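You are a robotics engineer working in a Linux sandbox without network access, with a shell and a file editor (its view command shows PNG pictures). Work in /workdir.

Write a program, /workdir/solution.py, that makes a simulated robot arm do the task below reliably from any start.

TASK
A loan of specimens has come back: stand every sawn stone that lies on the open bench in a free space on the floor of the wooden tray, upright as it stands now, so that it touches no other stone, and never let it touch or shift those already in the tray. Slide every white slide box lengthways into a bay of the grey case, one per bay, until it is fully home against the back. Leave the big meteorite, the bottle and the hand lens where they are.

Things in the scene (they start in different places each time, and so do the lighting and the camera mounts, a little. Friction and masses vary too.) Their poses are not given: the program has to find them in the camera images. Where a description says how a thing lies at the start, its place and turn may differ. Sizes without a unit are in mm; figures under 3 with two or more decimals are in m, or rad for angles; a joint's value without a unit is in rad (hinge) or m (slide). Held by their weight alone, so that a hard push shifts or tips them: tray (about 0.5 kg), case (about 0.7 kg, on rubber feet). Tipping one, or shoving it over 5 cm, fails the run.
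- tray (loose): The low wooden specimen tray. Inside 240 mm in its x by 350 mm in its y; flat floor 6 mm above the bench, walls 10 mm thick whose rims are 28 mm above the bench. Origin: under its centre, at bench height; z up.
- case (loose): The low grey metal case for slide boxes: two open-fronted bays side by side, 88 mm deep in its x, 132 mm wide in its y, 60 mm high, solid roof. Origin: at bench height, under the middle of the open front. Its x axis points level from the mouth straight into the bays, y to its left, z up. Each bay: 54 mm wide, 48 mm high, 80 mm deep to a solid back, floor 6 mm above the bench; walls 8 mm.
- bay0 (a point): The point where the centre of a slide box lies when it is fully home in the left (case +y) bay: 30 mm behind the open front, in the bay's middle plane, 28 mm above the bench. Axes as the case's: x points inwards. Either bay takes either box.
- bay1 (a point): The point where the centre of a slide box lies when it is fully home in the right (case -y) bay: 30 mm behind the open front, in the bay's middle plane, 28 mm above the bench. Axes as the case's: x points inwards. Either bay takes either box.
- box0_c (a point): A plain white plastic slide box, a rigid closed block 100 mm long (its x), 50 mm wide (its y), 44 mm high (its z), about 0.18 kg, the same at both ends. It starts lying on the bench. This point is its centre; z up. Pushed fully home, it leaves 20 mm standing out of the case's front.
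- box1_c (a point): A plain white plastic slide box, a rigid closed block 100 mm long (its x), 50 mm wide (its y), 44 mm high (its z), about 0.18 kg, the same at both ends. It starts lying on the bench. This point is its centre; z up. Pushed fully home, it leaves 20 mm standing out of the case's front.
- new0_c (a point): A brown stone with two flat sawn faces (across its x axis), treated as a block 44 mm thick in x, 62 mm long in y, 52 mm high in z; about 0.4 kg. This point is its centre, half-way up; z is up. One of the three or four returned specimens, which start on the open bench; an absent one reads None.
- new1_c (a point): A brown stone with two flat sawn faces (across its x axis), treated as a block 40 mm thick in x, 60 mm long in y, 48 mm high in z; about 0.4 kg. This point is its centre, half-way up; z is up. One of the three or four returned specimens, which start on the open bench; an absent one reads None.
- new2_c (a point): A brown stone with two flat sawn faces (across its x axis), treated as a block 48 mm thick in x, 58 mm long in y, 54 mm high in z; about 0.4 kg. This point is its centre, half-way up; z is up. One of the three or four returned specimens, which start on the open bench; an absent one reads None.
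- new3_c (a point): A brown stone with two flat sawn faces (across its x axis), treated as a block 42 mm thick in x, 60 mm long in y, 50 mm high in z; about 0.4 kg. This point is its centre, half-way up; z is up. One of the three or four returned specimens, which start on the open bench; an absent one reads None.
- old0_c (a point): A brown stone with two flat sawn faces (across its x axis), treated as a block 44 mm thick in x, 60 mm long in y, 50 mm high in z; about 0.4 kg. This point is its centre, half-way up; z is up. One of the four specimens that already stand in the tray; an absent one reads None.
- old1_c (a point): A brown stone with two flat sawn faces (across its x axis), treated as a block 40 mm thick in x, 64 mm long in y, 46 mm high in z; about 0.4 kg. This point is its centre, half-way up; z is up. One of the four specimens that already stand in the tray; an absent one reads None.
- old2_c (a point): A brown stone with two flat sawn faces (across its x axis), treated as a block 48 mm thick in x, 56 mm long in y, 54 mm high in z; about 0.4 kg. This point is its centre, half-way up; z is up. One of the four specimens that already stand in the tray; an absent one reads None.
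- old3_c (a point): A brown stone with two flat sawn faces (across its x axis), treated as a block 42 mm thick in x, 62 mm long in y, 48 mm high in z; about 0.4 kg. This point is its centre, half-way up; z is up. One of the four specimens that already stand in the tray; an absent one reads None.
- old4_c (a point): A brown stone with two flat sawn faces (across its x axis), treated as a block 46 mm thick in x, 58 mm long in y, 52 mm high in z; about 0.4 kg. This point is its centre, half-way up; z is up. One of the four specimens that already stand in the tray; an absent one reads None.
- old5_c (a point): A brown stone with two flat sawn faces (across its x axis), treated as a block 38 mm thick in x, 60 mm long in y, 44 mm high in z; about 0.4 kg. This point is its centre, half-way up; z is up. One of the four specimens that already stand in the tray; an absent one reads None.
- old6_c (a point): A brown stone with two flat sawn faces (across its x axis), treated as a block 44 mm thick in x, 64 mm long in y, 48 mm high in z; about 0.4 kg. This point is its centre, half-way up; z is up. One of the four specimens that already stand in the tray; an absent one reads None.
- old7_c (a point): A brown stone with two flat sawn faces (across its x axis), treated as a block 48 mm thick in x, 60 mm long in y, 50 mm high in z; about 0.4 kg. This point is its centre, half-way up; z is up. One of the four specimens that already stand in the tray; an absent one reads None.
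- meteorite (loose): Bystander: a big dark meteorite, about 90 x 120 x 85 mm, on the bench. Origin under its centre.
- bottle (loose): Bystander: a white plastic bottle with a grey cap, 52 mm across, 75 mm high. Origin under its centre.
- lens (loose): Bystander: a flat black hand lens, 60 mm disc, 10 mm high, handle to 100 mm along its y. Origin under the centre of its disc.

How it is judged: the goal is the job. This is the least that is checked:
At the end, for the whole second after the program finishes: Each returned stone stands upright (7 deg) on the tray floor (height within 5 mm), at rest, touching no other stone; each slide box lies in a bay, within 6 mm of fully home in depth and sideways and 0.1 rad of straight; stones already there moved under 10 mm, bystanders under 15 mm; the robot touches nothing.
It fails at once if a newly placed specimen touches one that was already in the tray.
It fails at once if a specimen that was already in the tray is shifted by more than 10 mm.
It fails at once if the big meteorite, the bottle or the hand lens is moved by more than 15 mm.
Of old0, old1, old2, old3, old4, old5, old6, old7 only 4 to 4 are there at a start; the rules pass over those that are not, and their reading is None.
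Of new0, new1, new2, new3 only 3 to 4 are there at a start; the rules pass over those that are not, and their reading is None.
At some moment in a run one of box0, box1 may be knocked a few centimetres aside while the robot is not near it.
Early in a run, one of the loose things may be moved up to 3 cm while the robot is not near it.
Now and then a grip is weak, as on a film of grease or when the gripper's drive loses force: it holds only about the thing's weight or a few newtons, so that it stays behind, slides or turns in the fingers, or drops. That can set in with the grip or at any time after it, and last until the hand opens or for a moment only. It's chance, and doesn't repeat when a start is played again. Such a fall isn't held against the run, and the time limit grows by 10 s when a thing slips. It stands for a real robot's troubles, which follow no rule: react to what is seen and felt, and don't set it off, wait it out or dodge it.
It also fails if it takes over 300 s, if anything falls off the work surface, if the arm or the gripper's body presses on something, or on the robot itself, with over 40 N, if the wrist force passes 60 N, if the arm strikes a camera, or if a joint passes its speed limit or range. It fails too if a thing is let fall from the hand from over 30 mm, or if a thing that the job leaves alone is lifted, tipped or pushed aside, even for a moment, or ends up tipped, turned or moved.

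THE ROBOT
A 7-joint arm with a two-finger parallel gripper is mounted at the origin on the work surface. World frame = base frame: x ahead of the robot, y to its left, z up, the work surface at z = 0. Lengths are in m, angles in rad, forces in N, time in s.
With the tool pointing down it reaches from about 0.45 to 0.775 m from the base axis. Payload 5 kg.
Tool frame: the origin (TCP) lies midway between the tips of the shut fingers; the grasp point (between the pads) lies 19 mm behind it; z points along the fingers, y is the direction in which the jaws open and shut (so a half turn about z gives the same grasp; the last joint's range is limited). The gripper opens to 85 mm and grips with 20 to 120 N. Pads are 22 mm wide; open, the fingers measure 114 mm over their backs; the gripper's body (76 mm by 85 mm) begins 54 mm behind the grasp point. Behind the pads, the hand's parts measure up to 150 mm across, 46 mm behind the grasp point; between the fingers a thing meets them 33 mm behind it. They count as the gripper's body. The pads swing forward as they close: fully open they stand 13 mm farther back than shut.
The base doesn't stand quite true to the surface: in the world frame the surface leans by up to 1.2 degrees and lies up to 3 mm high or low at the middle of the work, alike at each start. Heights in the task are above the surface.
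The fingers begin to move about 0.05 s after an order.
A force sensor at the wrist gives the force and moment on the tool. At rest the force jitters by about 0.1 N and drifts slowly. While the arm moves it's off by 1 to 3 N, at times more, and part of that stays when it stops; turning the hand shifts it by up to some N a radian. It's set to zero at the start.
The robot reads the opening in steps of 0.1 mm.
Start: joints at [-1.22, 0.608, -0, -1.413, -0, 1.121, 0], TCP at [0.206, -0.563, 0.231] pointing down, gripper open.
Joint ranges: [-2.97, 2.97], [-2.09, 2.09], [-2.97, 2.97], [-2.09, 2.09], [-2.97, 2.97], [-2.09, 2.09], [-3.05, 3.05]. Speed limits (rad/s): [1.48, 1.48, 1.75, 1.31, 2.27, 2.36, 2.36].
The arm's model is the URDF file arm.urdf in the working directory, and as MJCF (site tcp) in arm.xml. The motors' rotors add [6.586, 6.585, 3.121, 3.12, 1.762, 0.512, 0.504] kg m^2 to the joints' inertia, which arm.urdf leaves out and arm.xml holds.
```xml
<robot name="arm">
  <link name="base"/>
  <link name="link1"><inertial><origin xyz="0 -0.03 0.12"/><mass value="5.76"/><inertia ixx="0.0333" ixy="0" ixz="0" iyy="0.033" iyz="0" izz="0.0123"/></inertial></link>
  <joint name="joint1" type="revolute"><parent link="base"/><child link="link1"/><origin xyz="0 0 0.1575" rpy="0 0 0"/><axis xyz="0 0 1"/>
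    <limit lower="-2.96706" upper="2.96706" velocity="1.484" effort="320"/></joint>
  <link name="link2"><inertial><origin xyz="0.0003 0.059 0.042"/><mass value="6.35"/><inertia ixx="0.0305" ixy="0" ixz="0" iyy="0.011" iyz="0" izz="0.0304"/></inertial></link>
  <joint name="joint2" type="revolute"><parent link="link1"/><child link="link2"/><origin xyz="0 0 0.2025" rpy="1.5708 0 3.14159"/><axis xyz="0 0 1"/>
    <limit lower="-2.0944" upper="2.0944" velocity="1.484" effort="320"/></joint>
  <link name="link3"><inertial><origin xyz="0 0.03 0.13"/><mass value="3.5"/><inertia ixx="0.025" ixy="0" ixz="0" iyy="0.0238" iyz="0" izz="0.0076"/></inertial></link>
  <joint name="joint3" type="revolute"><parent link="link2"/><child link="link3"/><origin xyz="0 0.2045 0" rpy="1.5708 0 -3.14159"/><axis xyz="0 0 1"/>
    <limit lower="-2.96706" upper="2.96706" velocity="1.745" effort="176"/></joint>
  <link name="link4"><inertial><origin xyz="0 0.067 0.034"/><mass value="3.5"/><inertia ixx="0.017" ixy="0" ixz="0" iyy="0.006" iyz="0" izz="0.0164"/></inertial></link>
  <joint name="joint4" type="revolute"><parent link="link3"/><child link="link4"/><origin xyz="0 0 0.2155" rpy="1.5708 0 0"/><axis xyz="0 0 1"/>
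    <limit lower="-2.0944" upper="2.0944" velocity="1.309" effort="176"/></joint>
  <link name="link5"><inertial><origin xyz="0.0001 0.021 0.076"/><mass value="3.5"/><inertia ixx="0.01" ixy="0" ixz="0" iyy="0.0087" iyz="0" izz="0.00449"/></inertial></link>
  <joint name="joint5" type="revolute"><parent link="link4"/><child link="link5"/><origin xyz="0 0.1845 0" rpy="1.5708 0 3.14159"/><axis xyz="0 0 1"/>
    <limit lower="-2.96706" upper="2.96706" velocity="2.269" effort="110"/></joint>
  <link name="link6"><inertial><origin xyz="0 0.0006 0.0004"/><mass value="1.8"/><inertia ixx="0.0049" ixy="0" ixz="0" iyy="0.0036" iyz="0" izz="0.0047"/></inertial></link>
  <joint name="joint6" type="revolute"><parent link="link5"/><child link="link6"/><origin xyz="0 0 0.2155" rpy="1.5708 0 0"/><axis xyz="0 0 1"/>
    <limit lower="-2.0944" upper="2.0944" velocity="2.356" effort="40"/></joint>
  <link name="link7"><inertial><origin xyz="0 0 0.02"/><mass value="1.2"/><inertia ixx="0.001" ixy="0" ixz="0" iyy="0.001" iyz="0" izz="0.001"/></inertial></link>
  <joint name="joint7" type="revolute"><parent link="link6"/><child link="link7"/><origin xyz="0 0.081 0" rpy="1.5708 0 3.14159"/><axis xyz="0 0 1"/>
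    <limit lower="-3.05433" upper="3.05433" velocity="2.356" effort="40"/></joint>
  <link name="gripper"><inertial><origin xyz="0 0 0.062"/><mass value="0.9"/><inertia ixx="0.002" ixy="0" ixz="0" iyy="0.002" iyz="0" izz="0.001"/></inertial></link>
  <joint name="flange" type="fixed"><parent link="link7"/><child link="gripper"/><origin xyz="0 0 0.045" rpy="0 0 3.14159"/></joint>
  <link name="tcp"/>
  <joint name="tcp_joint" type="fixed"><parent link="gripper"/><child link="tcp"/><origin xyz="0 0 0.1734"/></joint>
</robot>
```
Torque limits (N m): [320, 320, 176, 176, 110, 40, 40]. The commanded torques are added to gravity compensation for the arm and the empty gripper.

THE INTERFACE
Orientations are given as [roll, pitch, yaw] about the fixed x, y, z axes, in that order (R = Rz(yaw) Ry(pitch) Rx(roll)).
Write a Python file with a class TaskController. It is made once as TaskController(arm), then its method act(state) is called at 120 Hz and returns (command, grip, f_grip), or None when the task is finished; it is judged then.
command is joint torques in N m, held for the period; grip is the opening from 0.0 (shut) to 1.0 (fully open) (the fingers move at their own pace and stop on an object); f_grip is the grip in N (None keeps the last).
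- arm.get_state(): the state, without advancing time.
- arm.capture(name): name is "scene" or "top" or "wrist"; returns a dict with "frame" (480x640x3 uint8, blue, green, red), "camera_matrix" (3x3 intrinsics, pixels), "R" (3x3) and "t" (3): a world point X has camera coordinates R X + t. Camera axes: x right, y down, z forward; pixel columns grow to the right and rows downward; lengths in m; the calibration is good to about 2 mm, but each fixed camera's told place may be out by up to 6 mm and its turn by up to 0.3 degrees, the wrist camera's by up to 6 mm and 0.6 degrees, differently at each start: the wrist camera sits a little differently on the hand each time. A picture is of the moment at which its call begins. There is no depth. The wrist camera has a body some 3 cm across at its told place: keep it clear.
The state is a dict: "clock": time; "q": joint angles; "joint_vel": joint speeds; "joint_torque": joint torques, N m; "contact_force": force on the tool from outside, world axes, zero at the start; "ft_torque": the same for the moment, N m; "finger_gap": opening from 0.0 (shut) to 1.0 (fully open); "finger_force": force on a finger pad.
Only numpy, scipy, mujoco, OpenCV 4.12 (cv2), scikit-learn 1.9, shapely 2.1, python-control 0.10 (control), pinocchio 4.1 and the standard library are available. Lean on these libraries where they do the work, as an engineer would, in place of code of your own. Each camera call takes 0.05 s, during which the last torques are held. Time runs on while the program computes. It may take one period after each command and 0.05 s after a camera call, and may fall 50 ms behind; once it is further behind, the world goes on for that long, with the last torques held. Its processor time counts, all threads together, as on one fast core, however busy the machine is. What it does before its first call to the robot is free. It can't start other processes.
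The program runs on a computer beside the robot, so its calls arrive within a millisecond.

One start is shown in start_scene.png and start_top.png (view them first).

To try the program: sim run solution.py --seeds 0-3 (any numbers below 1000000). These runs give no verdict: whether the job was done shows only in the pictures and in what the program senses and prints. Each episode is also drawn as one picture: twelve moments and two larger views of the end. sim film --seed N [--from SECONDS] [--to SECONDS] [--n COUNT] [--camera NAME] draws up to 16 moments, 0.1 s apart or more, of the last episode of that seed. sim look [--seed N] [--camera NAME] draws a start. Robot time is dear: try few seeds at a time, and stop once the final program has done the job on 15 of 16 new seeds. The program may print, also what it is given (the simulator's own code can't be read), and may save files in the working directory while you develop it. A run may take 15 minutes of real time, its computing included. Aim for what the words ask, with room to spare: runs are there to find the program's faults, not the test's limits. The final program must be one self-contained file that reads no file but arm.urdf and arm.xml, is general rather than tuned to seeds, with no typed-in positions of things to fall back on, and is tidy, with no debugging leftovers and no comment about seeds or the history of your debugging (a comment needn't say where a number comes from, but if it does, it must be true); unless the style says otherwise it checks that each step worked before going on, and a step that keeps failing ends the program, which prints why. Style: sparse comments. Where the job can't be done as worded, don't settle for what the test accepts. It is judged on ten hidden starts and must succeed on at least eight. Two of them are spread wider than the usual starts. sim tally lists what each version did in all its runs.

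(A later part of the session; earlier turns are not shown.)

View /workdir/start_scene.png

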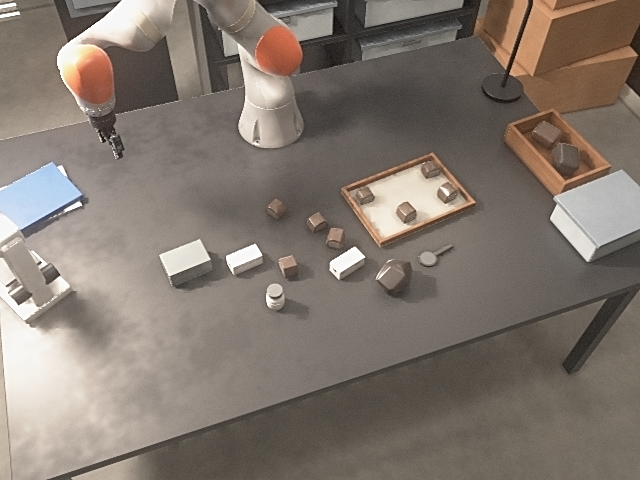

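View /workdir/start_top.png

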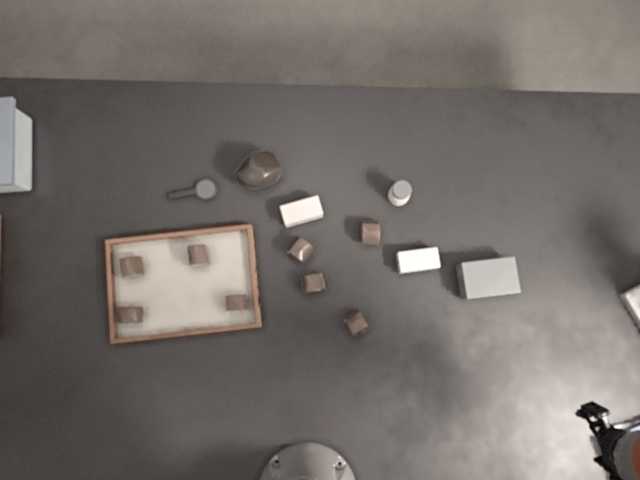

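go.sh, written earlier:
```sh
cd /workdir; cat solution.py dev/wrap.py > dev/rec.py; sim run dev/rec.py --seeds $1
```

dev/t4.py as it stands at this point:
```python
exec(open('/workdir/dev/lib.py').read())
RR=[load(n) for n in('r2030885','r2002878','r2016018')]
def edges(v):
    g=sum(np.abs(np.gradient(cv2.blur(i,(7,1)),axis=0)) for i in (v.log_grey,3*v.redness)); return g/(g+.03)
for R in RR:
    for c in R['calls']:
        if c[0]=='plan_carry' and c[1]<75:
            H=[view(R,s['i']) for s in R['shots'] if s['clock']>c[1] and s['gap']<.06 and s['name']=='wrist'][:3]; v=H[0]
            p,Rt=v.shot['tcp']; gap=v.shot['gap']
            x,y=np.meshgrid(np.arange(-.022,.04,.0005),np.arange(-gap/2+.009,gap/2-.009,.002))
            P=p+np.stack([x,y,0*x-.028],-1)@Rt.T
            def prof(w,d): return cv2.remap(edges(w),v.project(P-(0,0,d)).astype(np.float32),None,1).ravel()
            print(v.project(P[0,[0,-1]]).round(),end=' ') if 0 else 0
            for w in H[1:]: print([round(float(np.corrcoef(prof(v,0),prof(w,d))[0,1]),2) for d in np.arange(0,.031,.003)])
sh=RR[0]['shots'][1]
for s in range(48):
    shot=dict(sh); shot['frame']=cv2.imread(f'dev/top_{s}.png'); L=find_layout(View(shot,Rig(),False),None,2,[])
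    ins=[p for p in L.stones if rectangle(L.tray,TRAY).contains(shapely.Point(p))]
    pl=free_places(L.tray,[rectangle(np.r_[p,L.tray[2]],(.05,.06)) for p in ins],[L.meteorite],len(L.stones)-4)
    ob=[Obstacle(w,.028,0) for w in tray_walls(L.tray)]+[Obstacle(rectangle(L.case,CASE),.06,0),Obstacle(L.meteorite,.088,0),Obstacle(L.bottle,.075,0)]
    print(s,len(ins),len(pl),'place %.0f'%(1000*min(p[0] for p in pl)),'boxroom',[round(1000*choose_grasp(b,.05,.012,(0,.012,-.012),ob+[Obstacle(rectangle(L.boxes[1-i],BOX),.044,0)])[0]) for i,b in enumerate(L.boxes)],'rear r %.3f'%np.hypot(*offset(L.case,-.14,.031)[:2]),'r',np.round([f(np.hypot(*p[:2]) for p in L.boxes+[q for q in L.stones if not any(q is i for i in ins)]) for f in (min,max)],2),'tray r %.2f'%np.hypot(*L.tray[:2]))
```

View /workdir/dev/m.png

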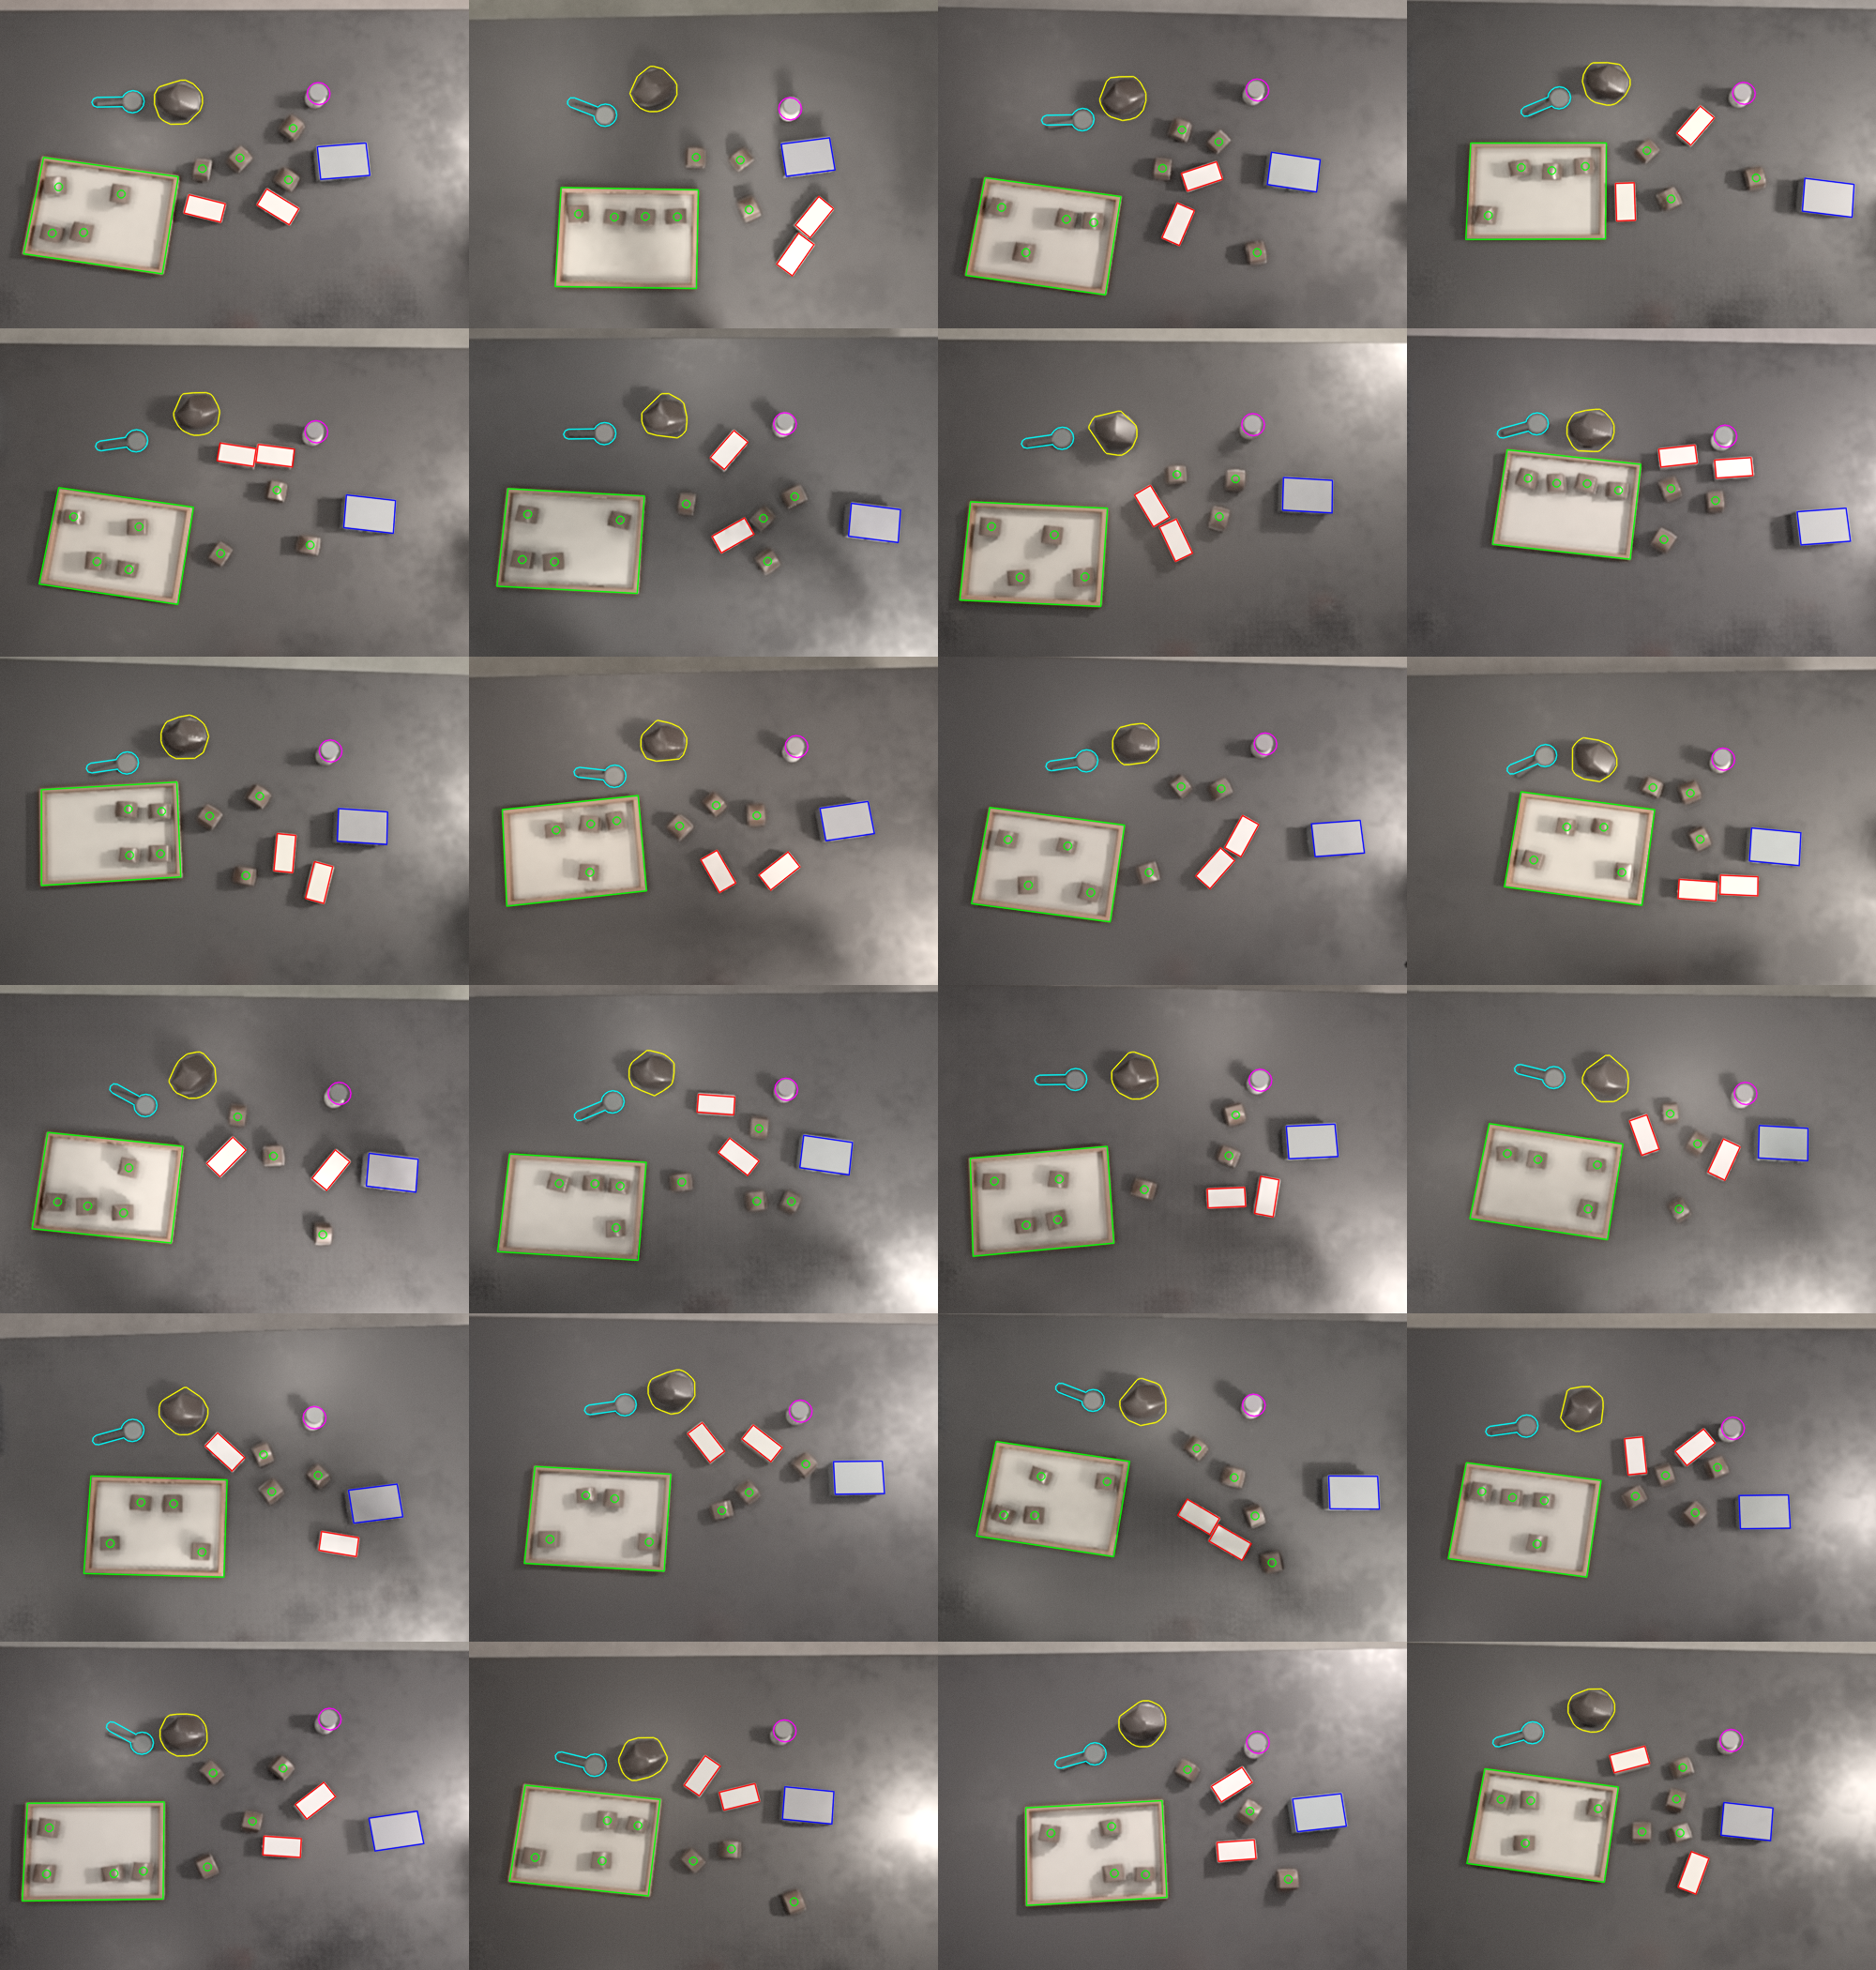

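```bash
cd /workdir; python - <<'E'
exec(open('/workdir/dev/lib.py').read())
shot=dict(pickle.load(open(sorted(glob.glob('dev/sv_*'))[0],'rb'))[0][0]); shot['frame']=cv2.imread('dev/top_25.png'); v=View(shot,Rig(),False)
L=find_layout(v,None,2,[]); print(np.array(L.stones),L.tray,L.meteorite.centroid)
E
time bash dev/go.sh 2,4,5,7
```

```text
[[ 0.455   0.2575]
 [ 0.46    0.34  ]
 [ 0.7025 -0.075 ]
 [ 0.4575  0.4075]
 [ 0.6025 -0.0625]
 [ 0.5675  0.4175]
 [ 0.6125  0.045 ]
 [ 0.43   -0.225 ]
 [ 0.4675  0.13  ]] [ 0.514   0.2955 -0.0194] POINT (0.7516067404217026 0.1547286289442728)
seed 2: ran (182.18 s, 2.08 s of it while the program computed)
  peaks (forces smoothed over 0.04 s; joint_speed as a share of its limit): {'wrist_N': 19.32, 'joint_speed': 0.79}
  printed:
      13.2 fit_rig (array([-0.0012,  0.0031,  0.0001,  0.001 ,  0.0041, -0.0004, -0.0212,  0.0014, -0.0005]), 0.49)
      23.9 patch_contrast 0.102
      24.0 free_places [0.014  0.0267 0.028  0.014 ]
      24.2 plan_carry (116, np.float64(0.075))
      42.1 patch_contrast -0.005
      43.3 patch_contrast 0.115
      43.4 free_places [0.014  0.0267 0.014 ]
      43.6 plan_carry (134, np.float64(0.075))
      63.0 patch_contrast 0.102
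      63.1 free_places [0.0267 0.0115]
      63.2 plan_carry (120, np.float64(0.045))
      80.8 patch_contrast 0.099
      80.9 free_places [0.0115]
      81.0 plan_carry (163, np.float64(0.075))
      100.6 box_at_bay None
      100.6 box_at_bay None
      104.3 plan_carry (49, np.float64(0.016))
      114.0 box_at_bay [-0.0097 -0.0004  0.0013]
      114.0 box_at_bay None
      117.7 held_box [ 0.4787 -0.2851 -0.1341 -0.0031  0.002 ]
      118.3 held_box [ 0.4787 -0.2852 -0.134   0.0045  0.0028]
      123.7 box_at_bay [ 0.0481 -0.0003  0.0049]
      123.7 box_at_bay None
      131.1 box_at_bay [ 0.0801 -0.001   0.0001]
      131.1 box_at_bay None
      134.5 plan_carry (68, np.float64(0.065))
    139 s: the grip is weak; setting the load down to grip it again
      141.7 box_at_bay [ 0.0802 -0.001  -0.0005]
      141.7 box_at_bay None
      145.1 plan_carry (68, np.float64(0.065))
      157.2 box_at_bay [ 0.0802 -0.0013 -0.0085]
      157.2 box_at_bay [-0.0101  0.0007  0.0039]
      160.7 held_box [ 0.4703 -0.3459 -0.143  -0.003   0.0021]
      161.3 held_box [ 0.4703 -0.3458 -0.143   0.0045  0.0021]
      166.8 box_at_bay [ 0.08   -0.0014 -0.0083]
      166.8 box_at_bay [ 0.0477 -0.0004  0.0026]
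      172.2 box_at_bay [ 0.08   -0.0014 -0.0084]
      172.2 box_at_bay [0.0537 0.0002 0.0098]
    172 s: the box has gone no further into its bay
      179.3 box_at_bay [ 0.0801 -0.0012 -0.0043]
      179.3 box_at_bay [0.08   0.0002 0.0074]
    Done after 181 s.
    dev/r2109494
seed 4: ran (187.22 s, 2.31 s of it while the program computed)
  peaks (forces smoothed over 0.04 s; joint_speed as a share of its limit): {'wrist_N': 17.57, 'joint_speed': 0.78}
  printed:
      10.1 measure_rectangle FAILED the wrist camera does not see the outline it was sent to measure
      13.1 fit_rig (array([-0.0023, -0.0009, -0.0037, -0.0002, -0.0022,  0.0026, -0.019 , -0.0001, -0.0004]), 0.46)
      24.2 patch_contrast 0.047
      25.4 patch_contrast -0.018
      25.6 free_places [0.0251 0.028  0.0246]
      25.7 plan_carry (138, np.float64(0.075))
    31 s: the grip is weak; setting the load down to grip it again
      37.8 patch_contrast 0.055
      39.0 patch_contrast -0.018
      39.2 free_places [0.0251 0.028  0.0246]
      39.3 plan_carry (138, np.float64(0.075))
      58.0 patch_contrast -0.001
      59.5 patch_contrast 0.08
      59.7 free_places [0.0246 0.028 ]
      59.8 plan_carry (111, np.float64(0.043))
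    67 s: the load slipped in the fingers
      75.2 patch_contrast -0.003
      76.4 patch_contrast 0.074
      76.6 free_places [0.0246 0.028 ]
      76.7 plan_carry (64, np.float64(0.043))
      92.5 patch_contrast 0.106
      92.6 free_places [0.0246]
      92.8 plan_carry (134, np.float64(0.043))
      109.0 box_at_bay None
      109.0 box_at_bay None
      112.4 plan_carry (77, np.float64(0.059))
      123.8 box_at_bay [-0.0102 -0.0008  0.0002]
      123.8 box_at_bay None
      127.4 held_box [ 0.4493 -0.307  -0.0835 -0.0021  0.0006]
      128.0 held_box [ 0.4493 -0.3071 -0.0839  0.0055  0.0022]
      133.5 box_at_bay [0.0469 0.0003 0.0058]
      133.5 box_at_bay None
      139.1 box_at_bay [ 0.0525 -0.0003 -0.0006]
      139.1 box_at_bay None
    139 s: the box has gone no further into its bay
      146.2 box_at_bay [ 0.0799 -0.0001  0.0016]
      146.2 box_at_bay None
      149.7 plan_carry (105, np.float64(0.065))
      162.3 box_at_bay [ 0.0798 -0.0005 -0.0087]
      162.3 box_at_bay [-0.0102 -0.0001  0.003 ]
      165.8 held_box [ 0.4434 -0.3682 -0.0884 -0.0026 -0.0088]
      166.4 held_box [ 0.4433 -0.3681 -0.0891  0.005  -0.008 ]
      171.9 box_at_bay [ 0.0796 -0.0004 -0.0101]
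      171.9 box_at_bay [ 0.0469  0.0004 -0.0021]
      177.3 box_at_bay [ 0.0796 -0.0004 -0.0105]
      177.3 box_at_bay [0.0528 0.001  0.0045]
    177 s: the box has gone no further into its bay
      184.4 box_at_bay [ 0.0797 -0.0003 -0.0085]
      184.4 box_at_bay [0.0796 0.0018 0.0094]
    Done after 186 s.
    dev/r2107822
seed 5: ran (161.03 s, 2.04 s of it while the program computed)
  peaks (forces smoothed over 0.04 s; joint_speed as a share of its limit): {'wrist_N': 17.88, 'joint_speed': 0.78}
  printed:
      13.1 fit_rig (array([-0.0008,  0.0003,  0.0026,  0.0015, -0.0049, -0.0003, -0.0194, -0.0008, -0.0009]), 0.72)
      23.8 patch_contrast 0.104
      23.9 free_places [0.026  0.021  0.0225 0.0203]
      24.1 plan_carry (87, np.float64(0.043))
      41.1 patch_contrast 0.09
      41.2 free_places [0.026  0.0197 0.0225]
      41.4 plan_carry (113, np.float64(0.043))
      58.3 patch_contrast -0.007
      59.6 patch_contrast 0.08
      59.7 free_places [0.0233 0.0197]
      59.8 plan_carry (143, np.float64(0.075))
      78.8 patch_contrast 0.096
      79.0 free_places [0.0233]
      79.1 plan_carry (109, np.float64(0.043))
      95.0 box_at_bay None
      95.0 box_at_bay None
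      98.6 plan_carry (66, np.float64(0.016))
      109.1 box_at_bay [-0.0101 -0.0002  0.0014]
      109.1 box_at_bay None
      112.7 held_box [ 0.4055 -0.4091 -0.1344 -0.0027 -0.0022]
      113.3 held_box [ 0.4055 -0.4091 -0.1348  0.0048 -0.0046]
      118.8 box_at_bay [0.0476 0.0003 0.0075]
      118.8 box_at_bay None
      126.2 box_at_bay [ 0.0799 -0.0005 -0.0073]
      126.2 box_at_bay None
      129.4 plan_carry (115, np.float64(0.016))
      141.4 box_at_bay [ 0.0799 -0.0007 -0.0092]
      141.4 box_at_bay [-0.0107  0.0004  0.0076]
      144.9 held_box [ 0.3965 -0.4703 -0.1379 -0.0025 -0.0063]
      145.6 held_box [ 0.3964 -0.47   -0.1405  0.0038 -0.0429]
      151.0 box_at_bay [ 0.0797 -0.0007 -0.0084]
      151.0 box_at_bay [ 0.0474 -0.0007 -0.0052]
      158.4 box_at_bay [ 0.0797 -0.0006 -0.0053]
      158.4 box_at_bay [ 0.0798 -0.0003  0.0002]
    Done after 160 s.
    dev/r2105397
seed 7: ran (156.82 s, 1.86 s of it while the program computed)
  peaks (forces smoothed over 0.04 s; joint_speed as a share of its limit): {'wrist_N': 16.35, 'joint_speed': 0.78}
  printed:
      12.9 fit_rig (array([-0.0079,  0.0044, -0.0108, -0.0023, -0.0007, -0.0027, -0.0174, -0.0014, -0.0022]), 0.64)
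      22.8 patch_contrast -0.01
      24.0 patch_contrast 0.087
      24.1 free_places [0.03 0.03 0.03]
      24.3 plan_carry (74, np.float64(0.043))
      41.0 patch_contrast 0.106
      41.2 free_places [0.03 0.03]
      41.3 plan_carry (62, np.float64(0.059))
      57.5 patch_contrast 0.096
      57.6 free_places [0.028]
      57.7 plan_carry (58, np.float64(0.043))
      71.6 box_at_bay None
      71.6 box_at_bay None
      74.7 plan_carry (80, np.float64(0.016))
      85.7 box_at_bay [-0.011  -0.0003 -0.0045]
      85.7 box_at_bay None
      89.3 held_box [ 0.4098 -0.4365  0.0851  0.0001  0.0014]
      90.0 held_box [ 0.4099 -0.4365  0.0844  0.0001  0.003 ]
    90 s: the box sagged in the fingers
      93.9 box_at_bay [-0.011  -0.0005 -0.009 ]
      93.9 box_at_bay None
      97.5 held_box [ 0.4099 -0.4366  0.0838  0.0001  0.0008]
      98.2 held_box [ 0.4098 -0.4366  0.0838  0.0078  0.0039]
      103.7 box_at_bay [ 0.0476 -0.0001  0.0045]
      103.7 box_at_bay None
      109.4 box_at_bay [ 0.0538 -0.0007 -0.0033]
      109.4 box_at_bay None
    109 s: the box has gone no further into its bay
      116.5 box_at_bay [ 0.0794 -0.0009 -0.0056]
      116.5 box_at_bay None
      119.7 plan_carry (112, np.float64(0.065))
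      132.2 box_at_bay [ 0.0792 -0.0013 -0.0143]
      132.2 box_at_bay [-0.0111  0.0001  0.0028]
      135.6 held_box [ 0.4158 -0.4977  0.0899  0.0005  0.0022]
      136.3 held_box [ 0.4157 -0.4975  0.0899  0.008   0.0024]
      141.8 box_at_bay [ 0.0799 -0.0012 -0.0158]
      141.8 box_at_bay [ 0.0477 -0.0007 -0.0079]
      147.1 box_at_bay [ 0.0799 -0.0013 -0.0163]
      147.1 box_at_bay [ 0.0537 -0.0003 -0.0034]
    147 s: the box has gone no further into its bay
      154.2 box_at_bay [ 0.0799 -0.0012 -0.0136]
      154.2 box_at_bay [ 0.0801 -0.0002  0.0007]
    Done after 155 s.
    dev/r2104476
seed 2 drawn, picture: /workdir/pics/film_11_2.png
seed 4 drawn, picture: /workdir/pics/film_11_4.png
seed 5 drawn, picture: /workdir/pics/film_11_5.png
seed 7 drawn, picture: /workdir/pics/film_11_7.png
4 run

real	3m57.043s
user	0m0.039s
sys	0m0.003s
```

```bash
cd /workdir; python - <<'E'
exec(open('/workdir/dev/lib.py').read())
A,B,C,D=RR=[load(n) for n in('r2109494','r2107822','r2105397','r2104476')]
plot([(B,64,69),(B,136,138.2),(D,88.5,91),(C,144,150)])
for R in RR:
    L=R['log']; F=L[:,20:22]; t=L[:,0]; cs=np.cumsum(F,0); n=np.arange(24,len(F)); b=np.linalg.norm((cs[n]-cs[n-4])/4-(cs[n-14]-cs[n-24])/10,axis=1)
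    k=(L[n,8]>40)&(L[n,3]>.027)&(L[n-24,3]>.027); print('bump max',b[k].max().round(2),t[n][k][b[k].argmax()].round(1),'err',np.abs(L[:,13:20]).max(0), 'sunk',[round(c[1],1) for c in R['calls'] if c[0]=='has_sunk' and c[3]])
    print('  sunk margin',np.sort([ (lambda m:m[3:].max()-max(.4,m[:2].max()+.2))(np.corrcoef(c[2][0][0],c[2][1])[0,1:]) for c in R['calls'] if c[0]=='has_sunk'])[-4:])
    cal=[c for c in R['calls'] if c[0]=='fit_rig'][0]
    rig=Rig(cal[3][0]['params'])
    for (p,O),q in zip(cal[2][0],cal[3][1]):
        for o in O:
            ol=Outline.__new__(Outline); ol.__dict__.update(o); ol.view=view(R,o['view'][1]); ol.view.use(rig); print('   ',list(ol.sides),ol.errors(q).round(1))
sheet([cv2.imread(f'pics/film_11_{s}.png')[675:] for s in (2,4,5,7)],1)
sheet(shots(B,9.9,10.2)+shots(B,66,67.5)[-3:]+shots(C,144,146),3,'dev/y.png')
E
```

View /workdir/dev/m.png

View /workdir/dev/z.png

View /workdir/dev/y.png

```text
bump max 3.22 52.8 err [0.0039 0.0028 0.0005 0.0022 0.0032 0.0027 0.0042] sunk []
  sunk margin [-0.572  -0.5563 -0.4798 -0.4434]
    [0, 1, 2, 3] [ 0.1  0.1  0.  -0.1 -0.1 -0.1 -0.1 -0.2]
    [0, 1, 2, 3] [ 0.3  0.1  0.6  0.2 -0.1  0.1  0.  -0. ]
    [0, 1, 2, 3] [ 0.2  0.2 -0.1 -0.4  0.2  0.3  2.4  2.3]
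    [0, 1, 2] [-0.1 -0.2 -0.4 -0.3  0.3  0.1]
    [0, 1, 2, 3] [ 0.  -0.1  0.2  0.3  0.1  0.1 -0.5 -0.8]
    [0, 1, 2, 3] [-0.1 -0.1 -0.3  0.   0.1  0.2 -0.2 -0.3]
    [0, 1, 2, 3] [ 0.4  0.3 -0.2 -0.   0.2  0.   0.4 -0.2]
    [0, 2, 3] [-0.1 -0.1 -0.1 -0.1 -0.  -0.1]
bump max 2.15 82.3 err [0.0043 0.0019 0.0006 0.0024 0.0041 0.0024 0.0035] sunk []
  sunk margin [-0.5415 -0.4842 -0.483  -0.4647]
    [0, 1, 2, 3] [-0.1 -0.1  0.1  0.1 -0.2 -0.  -0.  -0.1]
    [0, 1, 2, 3] [ 0.1  0.   0.   0.1 -0.2 -0.2  0.   0.1]
    [0, 1, 2, 3] [0.1 0.1 0.1 0.2 0.1 0.1 2.  2.1]
    [0, 1, 2, 3] [ 0.  -0.4 -0.1 -0.2  0.   0.1 -0.  -0.2]
    [0, 1, 2, 3] [-0.2 -0.1  0.2  0.1 -0.  -0.2 -0.1 -0.1]
    [0, 1, 2] [ 0.1 -0.2 -0.2  0.1  0.5 -0.4]
    [0, 2, 3] [-0.5  0.4  0.1 -0.8 -0.1 -0.1]
bump max 3.08 69.2 err [0.0049 0.0027 0.0006 0.0024 0.0027 0.0029 0.0034] sunk []
  sunk margin [-0.5364 -0.5308 -0.5048 -0.3452]
    [0, 1, 2, 3] [ 0.3  0.2  0.  -0.1 -0.1  0.  -0.2 -0.2]
    [0, 1, 2, 3] [ 0.1  0.3 -0.3 -0.6 -0.2 -0.   0.1  0.1]
    [0, 1, 2, 3] [ 0.5 -1.1  0.3  0.4  3.3  3.5  0.6  0.7]
    [0, 1, 2, 3] [ 0.  -0.  -0.2 -0.2  0.5  0.1 -0.2 -0.7]
    [0, 1, 2, 3] [ 0.2  0.2  0.   0.1  0.1 -0.  -0.3 -0.8]
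    [1, 2, 3] [-0.2  0.2  0.   0.  -0.3  1. ]
    [0, 1, 2, 3] [-0.  -0.2  0.   0.1  0.6 -0.3  0.7 -0.2]
    [0, 2, 3] [-0.2  0.  -0.4 -0.2 -0.2 -0.1]
bump max 2.6 31.7 err [0.0042 0.002  0.0005 0.0026 0.0025 0.003  0.0036] sunk []
  sunk margin [-0.4473 -0.4289 -0.3968 -0.3958]
    [0, 1, 2, 3] [ 0.1  0.5  0.2 -0.1  0.3  0.4  0.   0. ]
    [0, 1, 2, 3] [ 0.7  0.9  0.2  0.   0.   0.  -1.3 -1.2]
    [0, 1, 2, 3] [ 0.9  0.9 -2.4 -2.1  0.1  0.   0.5  0.4]
    [0, 1, 2, 3] [-0.1 -0.5 -0.5 -0.5  1.   0.7 -0.6 -0.7]
    [0, 1, 2, 3] [ 0.6  0.5 -0.  -0.1  0.7  0.3 -1.  -1.2]
    [1, 2, 3] [-0.1  0.1 -0.1  0.2  0.   0.1]
    [0, 1, 2, 3] [-0.   0.5 -0.1  0.1  0.1  0.1 -0.  -0. ]
    [0, 2, 3] [ 0.1 -0.3 -0.2  0.   0.  -0.2]
```

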